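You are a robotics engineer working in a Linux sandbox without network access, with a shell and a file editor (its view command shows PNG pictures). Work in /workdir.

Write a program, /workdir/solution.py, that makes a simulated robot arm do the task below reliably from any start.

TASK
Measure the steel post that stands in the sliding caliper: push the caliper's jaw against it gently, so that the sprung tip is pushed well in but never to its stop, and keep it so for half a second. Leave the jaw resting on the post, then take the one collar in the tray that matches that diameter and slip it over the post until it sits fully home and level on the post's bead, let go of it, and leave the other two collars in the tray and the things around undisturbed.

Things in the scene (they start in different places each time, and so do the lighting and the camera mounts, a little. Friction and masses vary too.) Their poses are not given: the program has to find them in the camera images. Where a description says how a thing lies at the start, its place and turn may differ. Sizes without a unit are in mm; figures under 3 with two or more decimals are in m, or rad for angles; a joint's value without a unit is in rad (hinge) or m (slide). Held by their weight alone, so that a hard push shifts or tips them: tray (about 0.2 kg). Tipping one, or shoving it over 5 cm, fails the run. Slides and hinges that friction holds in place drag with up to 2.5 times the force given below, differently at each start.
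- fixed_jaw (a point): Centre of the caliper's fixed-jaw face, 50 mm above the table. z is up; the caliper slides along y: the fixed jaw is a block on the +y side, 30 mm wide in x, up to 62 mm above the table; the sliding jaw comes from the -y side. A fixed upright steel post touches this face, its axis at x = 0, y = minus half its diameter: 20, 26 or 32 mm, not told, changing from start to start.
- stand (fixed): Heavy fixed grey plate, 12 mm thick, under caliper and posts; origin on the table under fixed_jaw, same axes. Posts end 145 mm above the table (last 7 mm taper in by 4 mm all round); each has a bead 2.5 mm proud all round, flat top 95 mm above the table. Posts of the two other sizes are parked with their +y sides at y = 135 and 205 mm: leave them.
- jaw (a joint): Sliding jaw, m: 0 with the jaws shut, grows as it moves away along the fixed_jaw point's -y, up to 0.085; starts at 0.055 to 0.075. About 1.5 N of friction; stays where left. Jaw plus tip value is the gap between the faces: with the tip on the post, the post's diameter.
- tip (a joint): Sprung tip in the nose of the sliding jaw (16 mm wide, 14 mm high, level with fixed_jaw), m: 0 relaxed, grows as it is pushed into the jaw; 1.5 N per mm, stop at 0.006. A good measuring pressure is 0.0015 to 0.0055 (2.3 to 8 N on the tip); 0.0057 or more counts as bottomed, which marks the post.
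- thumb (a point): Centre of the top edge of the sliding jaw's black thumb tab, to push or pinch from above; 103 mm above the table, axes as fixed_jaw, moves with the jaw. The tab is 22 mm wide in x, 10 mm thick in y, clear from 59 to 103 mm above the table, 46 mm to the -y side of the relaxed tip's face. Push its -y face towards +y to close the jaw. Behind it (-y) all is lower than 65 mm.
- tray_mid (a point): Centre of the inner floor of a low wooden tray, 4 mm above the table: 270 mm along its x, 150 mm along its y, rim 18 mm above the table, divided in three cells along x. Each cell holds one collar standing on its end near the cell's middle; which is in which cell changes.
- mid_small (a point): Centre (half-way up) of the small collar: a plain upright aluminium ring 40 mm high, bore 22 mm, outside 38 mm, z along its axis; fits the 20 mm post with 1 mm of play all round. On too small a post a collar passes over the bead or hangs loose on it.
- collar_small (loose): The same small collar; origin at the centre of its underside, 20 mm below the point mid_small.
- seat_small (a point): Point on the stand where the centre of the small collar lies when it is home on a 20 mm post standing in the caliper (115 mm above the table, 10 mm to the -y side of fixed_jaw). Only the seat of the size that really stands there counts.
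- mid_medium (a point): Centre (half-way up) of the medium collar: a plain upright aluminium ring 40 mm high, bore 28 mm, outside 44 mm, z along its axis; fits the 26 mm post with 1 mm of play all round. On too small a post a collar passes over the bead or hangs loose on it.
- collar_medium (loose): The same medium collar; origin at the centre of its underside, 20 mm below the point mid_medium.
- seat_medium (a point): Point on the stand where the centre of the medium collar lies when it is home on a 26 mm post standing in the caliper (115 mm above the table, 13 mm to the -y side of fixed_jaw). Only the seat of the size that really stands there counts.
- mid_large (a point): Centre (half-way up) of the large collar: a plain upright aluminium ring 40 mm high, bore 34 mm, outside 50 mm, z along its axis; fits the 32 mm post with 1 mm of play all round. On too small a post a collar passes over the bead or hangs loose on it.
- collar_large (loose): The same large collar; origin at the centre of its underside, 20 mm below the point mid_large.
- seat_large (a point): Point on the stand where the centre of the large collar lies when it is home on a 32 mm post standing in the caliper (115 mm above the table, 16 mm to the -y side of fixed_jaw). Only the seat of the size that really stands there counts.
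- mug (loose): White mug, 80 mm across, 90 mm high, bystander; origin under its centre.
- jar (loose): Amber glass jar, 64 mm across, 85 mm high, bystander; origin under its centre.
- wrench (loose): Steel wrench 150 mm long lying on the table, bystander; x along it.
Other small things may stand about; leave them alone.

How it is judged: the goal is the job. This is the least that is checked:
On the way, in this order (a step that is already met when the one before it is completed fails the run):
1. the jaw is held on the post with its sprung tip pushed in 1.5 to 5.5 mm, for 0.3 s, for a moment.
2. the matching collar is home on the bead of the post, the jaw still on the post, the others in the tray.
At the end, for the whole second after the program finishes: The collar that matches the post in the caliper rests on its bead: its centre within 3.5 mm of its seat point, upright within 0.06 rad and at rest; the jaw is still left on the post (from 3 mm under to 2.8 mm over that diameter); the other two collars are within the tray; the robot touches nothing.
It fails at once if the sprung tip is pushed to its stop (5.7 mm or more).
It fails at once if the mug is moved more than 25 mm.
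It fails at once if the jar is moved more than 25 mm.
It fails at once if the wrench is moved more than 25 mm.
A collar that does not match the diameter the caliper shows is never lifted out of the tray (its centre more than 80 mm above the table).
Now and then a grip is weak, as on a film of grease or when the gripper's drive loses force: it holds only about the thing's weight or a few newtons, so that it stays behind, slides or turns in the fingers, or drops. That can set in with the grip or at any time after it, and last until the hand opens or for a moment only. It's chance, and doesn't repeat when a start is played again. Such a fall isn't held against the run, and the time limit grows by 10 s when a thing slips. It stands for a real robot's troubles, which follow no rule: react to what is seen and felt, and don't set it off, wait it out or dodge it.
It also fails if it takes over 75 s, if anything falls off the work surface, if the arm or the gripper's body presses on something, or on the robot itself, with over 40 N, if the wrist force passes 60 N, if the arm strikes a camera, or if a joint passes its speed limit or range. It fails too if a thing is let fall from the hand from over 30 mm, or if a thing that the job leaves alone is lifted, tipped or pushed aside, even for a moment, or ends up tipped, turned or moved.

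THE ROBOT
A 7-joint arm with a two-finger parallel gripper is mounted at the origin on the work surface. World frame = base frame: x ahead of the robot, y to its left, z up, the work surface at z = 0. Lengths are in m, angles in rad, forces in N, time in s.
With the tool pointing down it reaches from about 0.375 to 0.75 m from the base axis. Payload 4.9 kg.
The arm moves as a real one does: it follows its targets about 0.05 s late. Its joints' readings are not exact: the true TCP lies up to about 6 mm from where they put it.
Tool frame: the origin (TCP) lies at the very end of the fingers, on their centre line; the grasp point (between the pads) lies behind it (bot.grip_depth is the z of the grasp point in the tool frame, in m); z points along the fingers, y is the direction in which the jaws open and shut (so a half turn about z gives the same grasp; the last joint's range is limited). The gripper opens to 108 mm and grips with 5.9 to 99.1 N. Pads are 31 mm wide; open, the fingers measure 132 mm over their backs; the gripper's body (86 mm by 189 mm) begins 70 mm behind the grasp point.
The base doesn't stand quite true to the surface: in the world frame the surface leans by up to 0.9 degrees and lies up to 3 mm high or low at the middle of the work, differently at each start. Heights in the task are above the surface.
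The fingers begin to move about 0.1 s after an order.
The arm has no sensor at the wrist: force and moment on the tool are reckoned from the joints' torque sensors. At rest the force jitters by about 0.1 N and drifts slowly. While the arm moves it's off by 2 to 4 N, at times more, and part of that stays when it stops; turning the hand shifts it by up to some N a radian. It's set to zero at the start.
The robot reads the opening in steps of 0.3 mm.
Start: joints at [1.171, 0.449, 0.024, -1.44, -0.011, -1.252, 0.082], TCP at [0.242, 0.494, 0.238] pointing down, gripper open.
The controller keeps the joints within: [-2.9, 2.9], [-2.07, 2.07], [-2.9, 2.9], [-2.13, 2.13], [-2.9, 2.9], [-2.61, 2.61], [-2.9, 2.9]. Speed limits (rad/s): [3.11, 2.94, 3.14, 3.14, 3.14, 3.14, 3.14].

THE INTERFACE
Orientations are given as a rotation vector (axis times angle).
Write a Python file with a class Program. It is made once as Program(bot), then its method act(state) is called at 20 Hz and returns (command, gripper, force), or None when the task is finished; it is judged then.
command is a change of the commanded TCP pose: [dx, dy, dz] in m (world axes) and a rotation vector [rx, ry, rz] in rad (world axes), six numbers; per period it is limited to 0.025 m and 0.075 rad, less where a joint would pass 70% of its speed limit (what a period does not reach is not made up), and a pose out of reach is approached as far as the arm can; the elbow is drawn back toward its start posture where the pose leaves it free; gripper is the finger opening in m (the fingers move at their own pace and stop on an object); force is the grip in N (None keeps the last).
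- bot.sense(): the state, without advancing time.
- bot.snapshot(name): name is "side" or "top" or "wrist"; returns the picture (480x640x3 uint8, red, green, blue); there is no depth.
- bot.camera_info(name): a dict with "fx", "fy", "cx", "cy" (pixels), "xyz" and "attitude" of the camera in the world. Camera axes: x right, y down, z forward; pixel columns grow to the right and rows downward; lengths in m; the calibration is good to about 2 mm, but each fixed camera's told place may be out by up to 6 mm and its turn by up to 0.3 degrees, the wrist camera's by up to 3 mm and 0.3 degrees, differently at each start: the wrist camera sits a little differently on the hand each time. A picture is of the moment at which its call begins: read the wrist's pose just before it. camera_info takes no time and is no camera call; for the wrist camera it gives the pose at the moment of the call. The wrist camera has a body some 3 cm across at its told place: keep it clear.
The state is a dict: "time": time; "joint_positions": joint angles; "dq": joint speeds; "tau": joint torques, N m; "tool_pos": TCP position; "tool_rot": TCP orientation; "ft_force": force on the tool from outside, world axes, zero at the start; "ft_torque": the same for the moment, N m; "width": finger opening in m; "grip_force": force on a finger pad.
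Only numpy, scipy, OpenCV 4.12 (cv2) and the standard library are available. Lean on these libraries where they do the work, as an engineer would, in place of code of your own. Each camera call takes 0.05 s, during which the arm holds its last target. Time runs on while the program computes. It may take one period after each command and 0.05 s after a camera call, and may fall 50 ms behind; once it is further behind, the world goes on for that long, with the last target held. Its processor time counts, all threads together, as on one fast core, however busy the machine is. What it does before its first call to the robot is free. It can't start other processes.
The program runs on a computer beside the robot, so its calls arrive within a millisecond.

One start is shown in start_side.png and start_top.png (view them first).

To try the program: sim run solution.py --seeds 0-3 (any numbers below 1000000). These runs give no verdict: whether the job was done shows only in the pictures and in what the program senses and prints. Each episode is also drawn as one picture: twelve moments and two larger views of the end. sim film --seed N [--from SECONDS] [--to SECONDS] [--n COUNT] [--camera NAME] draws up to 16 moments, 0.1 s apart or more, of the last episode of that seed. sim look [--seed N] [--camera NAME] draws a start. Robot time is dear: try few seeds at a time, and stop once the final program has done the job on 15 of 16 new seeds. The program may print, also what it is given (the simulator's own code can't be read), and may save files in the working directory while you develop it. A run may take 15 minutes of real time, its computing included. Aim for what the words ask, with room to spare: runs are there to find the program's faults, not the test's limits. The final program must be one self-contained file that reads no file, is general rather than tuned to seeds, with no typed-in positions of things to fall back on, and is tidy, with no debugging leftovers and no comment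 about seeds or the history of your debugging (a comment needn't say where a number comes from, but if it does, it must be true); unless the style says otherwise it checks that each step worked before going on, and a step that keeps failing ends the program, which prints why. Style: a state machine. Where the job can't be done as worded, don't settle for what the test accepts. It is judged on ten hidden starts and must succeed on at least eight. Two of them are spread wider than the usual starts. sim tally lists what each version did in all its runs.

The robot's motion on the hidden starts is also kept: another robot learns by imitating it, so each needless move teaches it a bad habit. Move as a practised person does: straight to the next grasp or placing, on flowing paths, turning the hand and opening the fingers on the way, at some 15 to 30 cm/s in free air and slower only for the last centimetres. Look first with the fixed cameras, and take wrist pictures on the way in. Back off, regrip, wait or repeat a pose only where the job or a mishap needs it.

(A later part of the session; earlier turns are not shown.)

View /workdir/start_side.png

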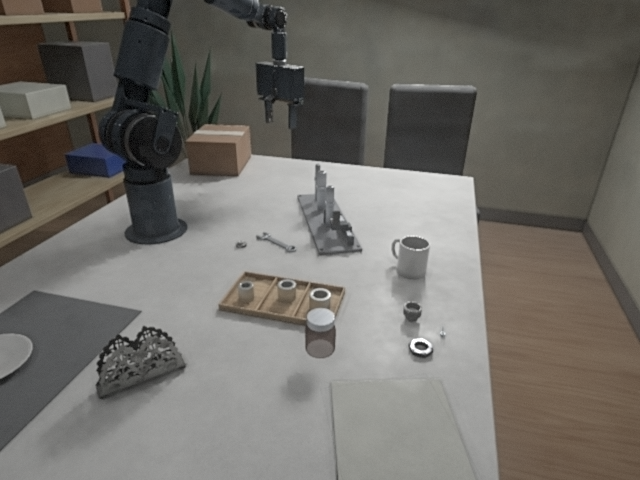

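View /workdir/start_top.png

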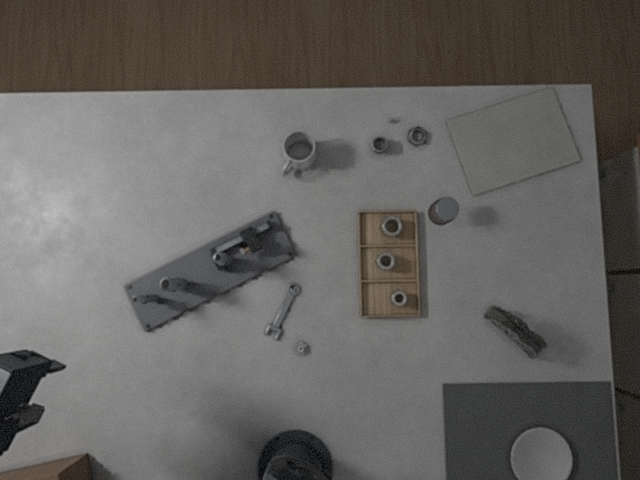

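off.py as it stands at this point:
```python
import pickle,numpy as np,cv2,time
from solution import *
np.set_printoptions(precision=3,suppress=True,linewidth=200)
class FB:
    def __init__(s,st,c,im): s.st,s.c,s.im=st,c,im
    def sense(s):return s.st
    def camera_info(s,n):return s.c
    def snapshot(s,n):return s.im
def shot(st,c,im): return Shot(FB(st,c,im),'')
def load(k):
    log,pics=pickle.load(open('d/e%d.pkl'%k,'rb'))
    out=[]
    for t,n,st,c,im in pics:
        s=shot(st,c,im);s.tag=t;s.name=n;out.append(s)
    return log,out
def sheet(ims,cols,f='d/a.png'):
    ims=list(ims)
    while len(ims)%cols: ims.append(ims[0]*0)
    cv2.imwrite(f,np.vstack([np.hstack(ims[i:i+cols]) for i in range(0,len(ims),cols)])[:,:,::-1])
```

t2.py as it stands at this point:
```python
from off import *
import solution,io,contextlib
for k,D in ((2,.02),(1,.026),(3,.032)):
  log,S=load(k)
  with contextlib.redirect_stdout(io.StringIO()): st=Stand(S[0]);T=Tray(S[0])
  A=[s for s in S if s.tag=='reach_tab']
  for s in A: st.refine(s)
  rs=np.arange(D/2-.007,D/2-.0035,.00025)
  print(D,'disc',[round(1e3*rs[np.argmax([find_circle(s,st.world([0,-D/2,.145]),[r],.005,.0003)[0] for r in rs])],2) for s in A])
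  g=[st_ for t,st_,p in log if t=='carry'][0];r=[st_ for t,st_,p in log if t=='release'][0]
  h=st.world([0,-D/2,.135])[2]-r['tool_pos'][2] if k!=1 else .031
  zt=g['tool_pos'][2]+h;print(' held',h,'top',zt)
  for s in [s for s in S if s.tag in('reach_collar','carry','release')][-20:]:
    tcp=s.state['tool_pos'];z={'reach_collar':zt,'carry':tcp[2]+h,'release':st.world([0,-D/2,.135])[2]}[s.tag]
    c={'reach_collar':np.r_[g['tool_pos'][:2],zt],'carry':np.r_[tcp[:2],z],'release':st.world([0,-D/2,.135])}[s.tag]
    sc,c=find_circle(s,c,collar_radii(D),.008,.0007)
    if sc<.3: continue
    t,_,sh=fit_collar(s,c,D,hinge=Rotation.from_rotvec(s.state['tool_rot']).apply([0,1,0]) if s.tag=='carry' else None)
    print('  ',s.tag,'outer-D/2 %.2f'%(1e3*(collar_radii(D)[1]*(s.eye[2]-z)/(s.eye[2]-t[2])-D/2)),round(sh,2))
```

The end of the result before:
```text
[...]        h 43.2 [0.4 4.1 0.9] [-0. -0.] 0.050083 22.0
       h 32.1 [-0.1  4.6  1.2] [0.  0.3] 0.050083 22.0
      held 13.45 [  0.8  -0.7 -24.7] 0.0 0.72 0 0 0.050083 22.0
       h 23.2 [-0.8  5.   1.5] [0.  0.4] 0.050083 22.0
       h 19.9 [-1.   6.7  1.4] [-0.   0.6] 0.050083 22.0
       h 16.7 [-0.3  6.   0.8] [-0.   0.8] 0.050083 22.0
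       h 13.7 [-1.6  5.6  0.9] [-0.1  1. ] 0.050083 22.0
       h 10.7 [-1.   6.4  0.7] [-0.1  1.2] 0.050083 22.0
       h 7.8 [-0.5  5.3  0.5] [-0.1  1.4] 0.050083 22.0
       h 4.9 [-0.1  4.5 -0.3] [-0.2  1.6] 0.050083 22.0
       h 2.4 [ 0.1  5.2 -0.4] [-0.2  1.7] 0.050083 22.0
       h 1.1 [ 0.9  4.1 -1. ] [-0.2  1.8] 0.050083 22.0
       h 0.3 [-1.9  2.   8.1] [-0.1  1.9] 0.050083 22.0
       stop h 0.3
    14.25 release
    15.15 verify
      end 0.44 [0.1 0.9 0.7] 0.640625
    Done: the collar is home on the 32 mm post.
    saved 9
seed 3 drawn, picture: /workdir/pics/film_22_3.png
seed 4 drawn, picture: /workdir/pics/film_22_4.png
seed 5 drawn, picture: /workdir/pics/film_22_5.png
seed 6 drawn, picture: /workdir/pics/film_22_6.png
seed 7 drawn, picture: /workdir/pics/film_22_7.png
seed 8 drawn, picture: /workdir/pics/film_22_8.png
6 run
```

```bash
cd /workdir; cat > t2.py <<'E'
from off import *
ims=[]
for k in (7,8):
  log,S=load(k)
  ims+=[cv2.resize(s.rgb,None,fx=.6,fy=.6,interpolation=cv2.INTER_AREA) for s in S if s.tag=='reach_tab'][:5]
log,S=load(6)
C=[s for s in S if s.tag in('carry','insert','verify')]
ims+=[cv2.resize(s.rgb[215:359,230:422],None,fx=2,fy=2,interpolation=cv2.INTER_CUBIC) for s in C]
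sheet(ims,5)
E
python3 t2.py
```

View /workdir/d/a.png

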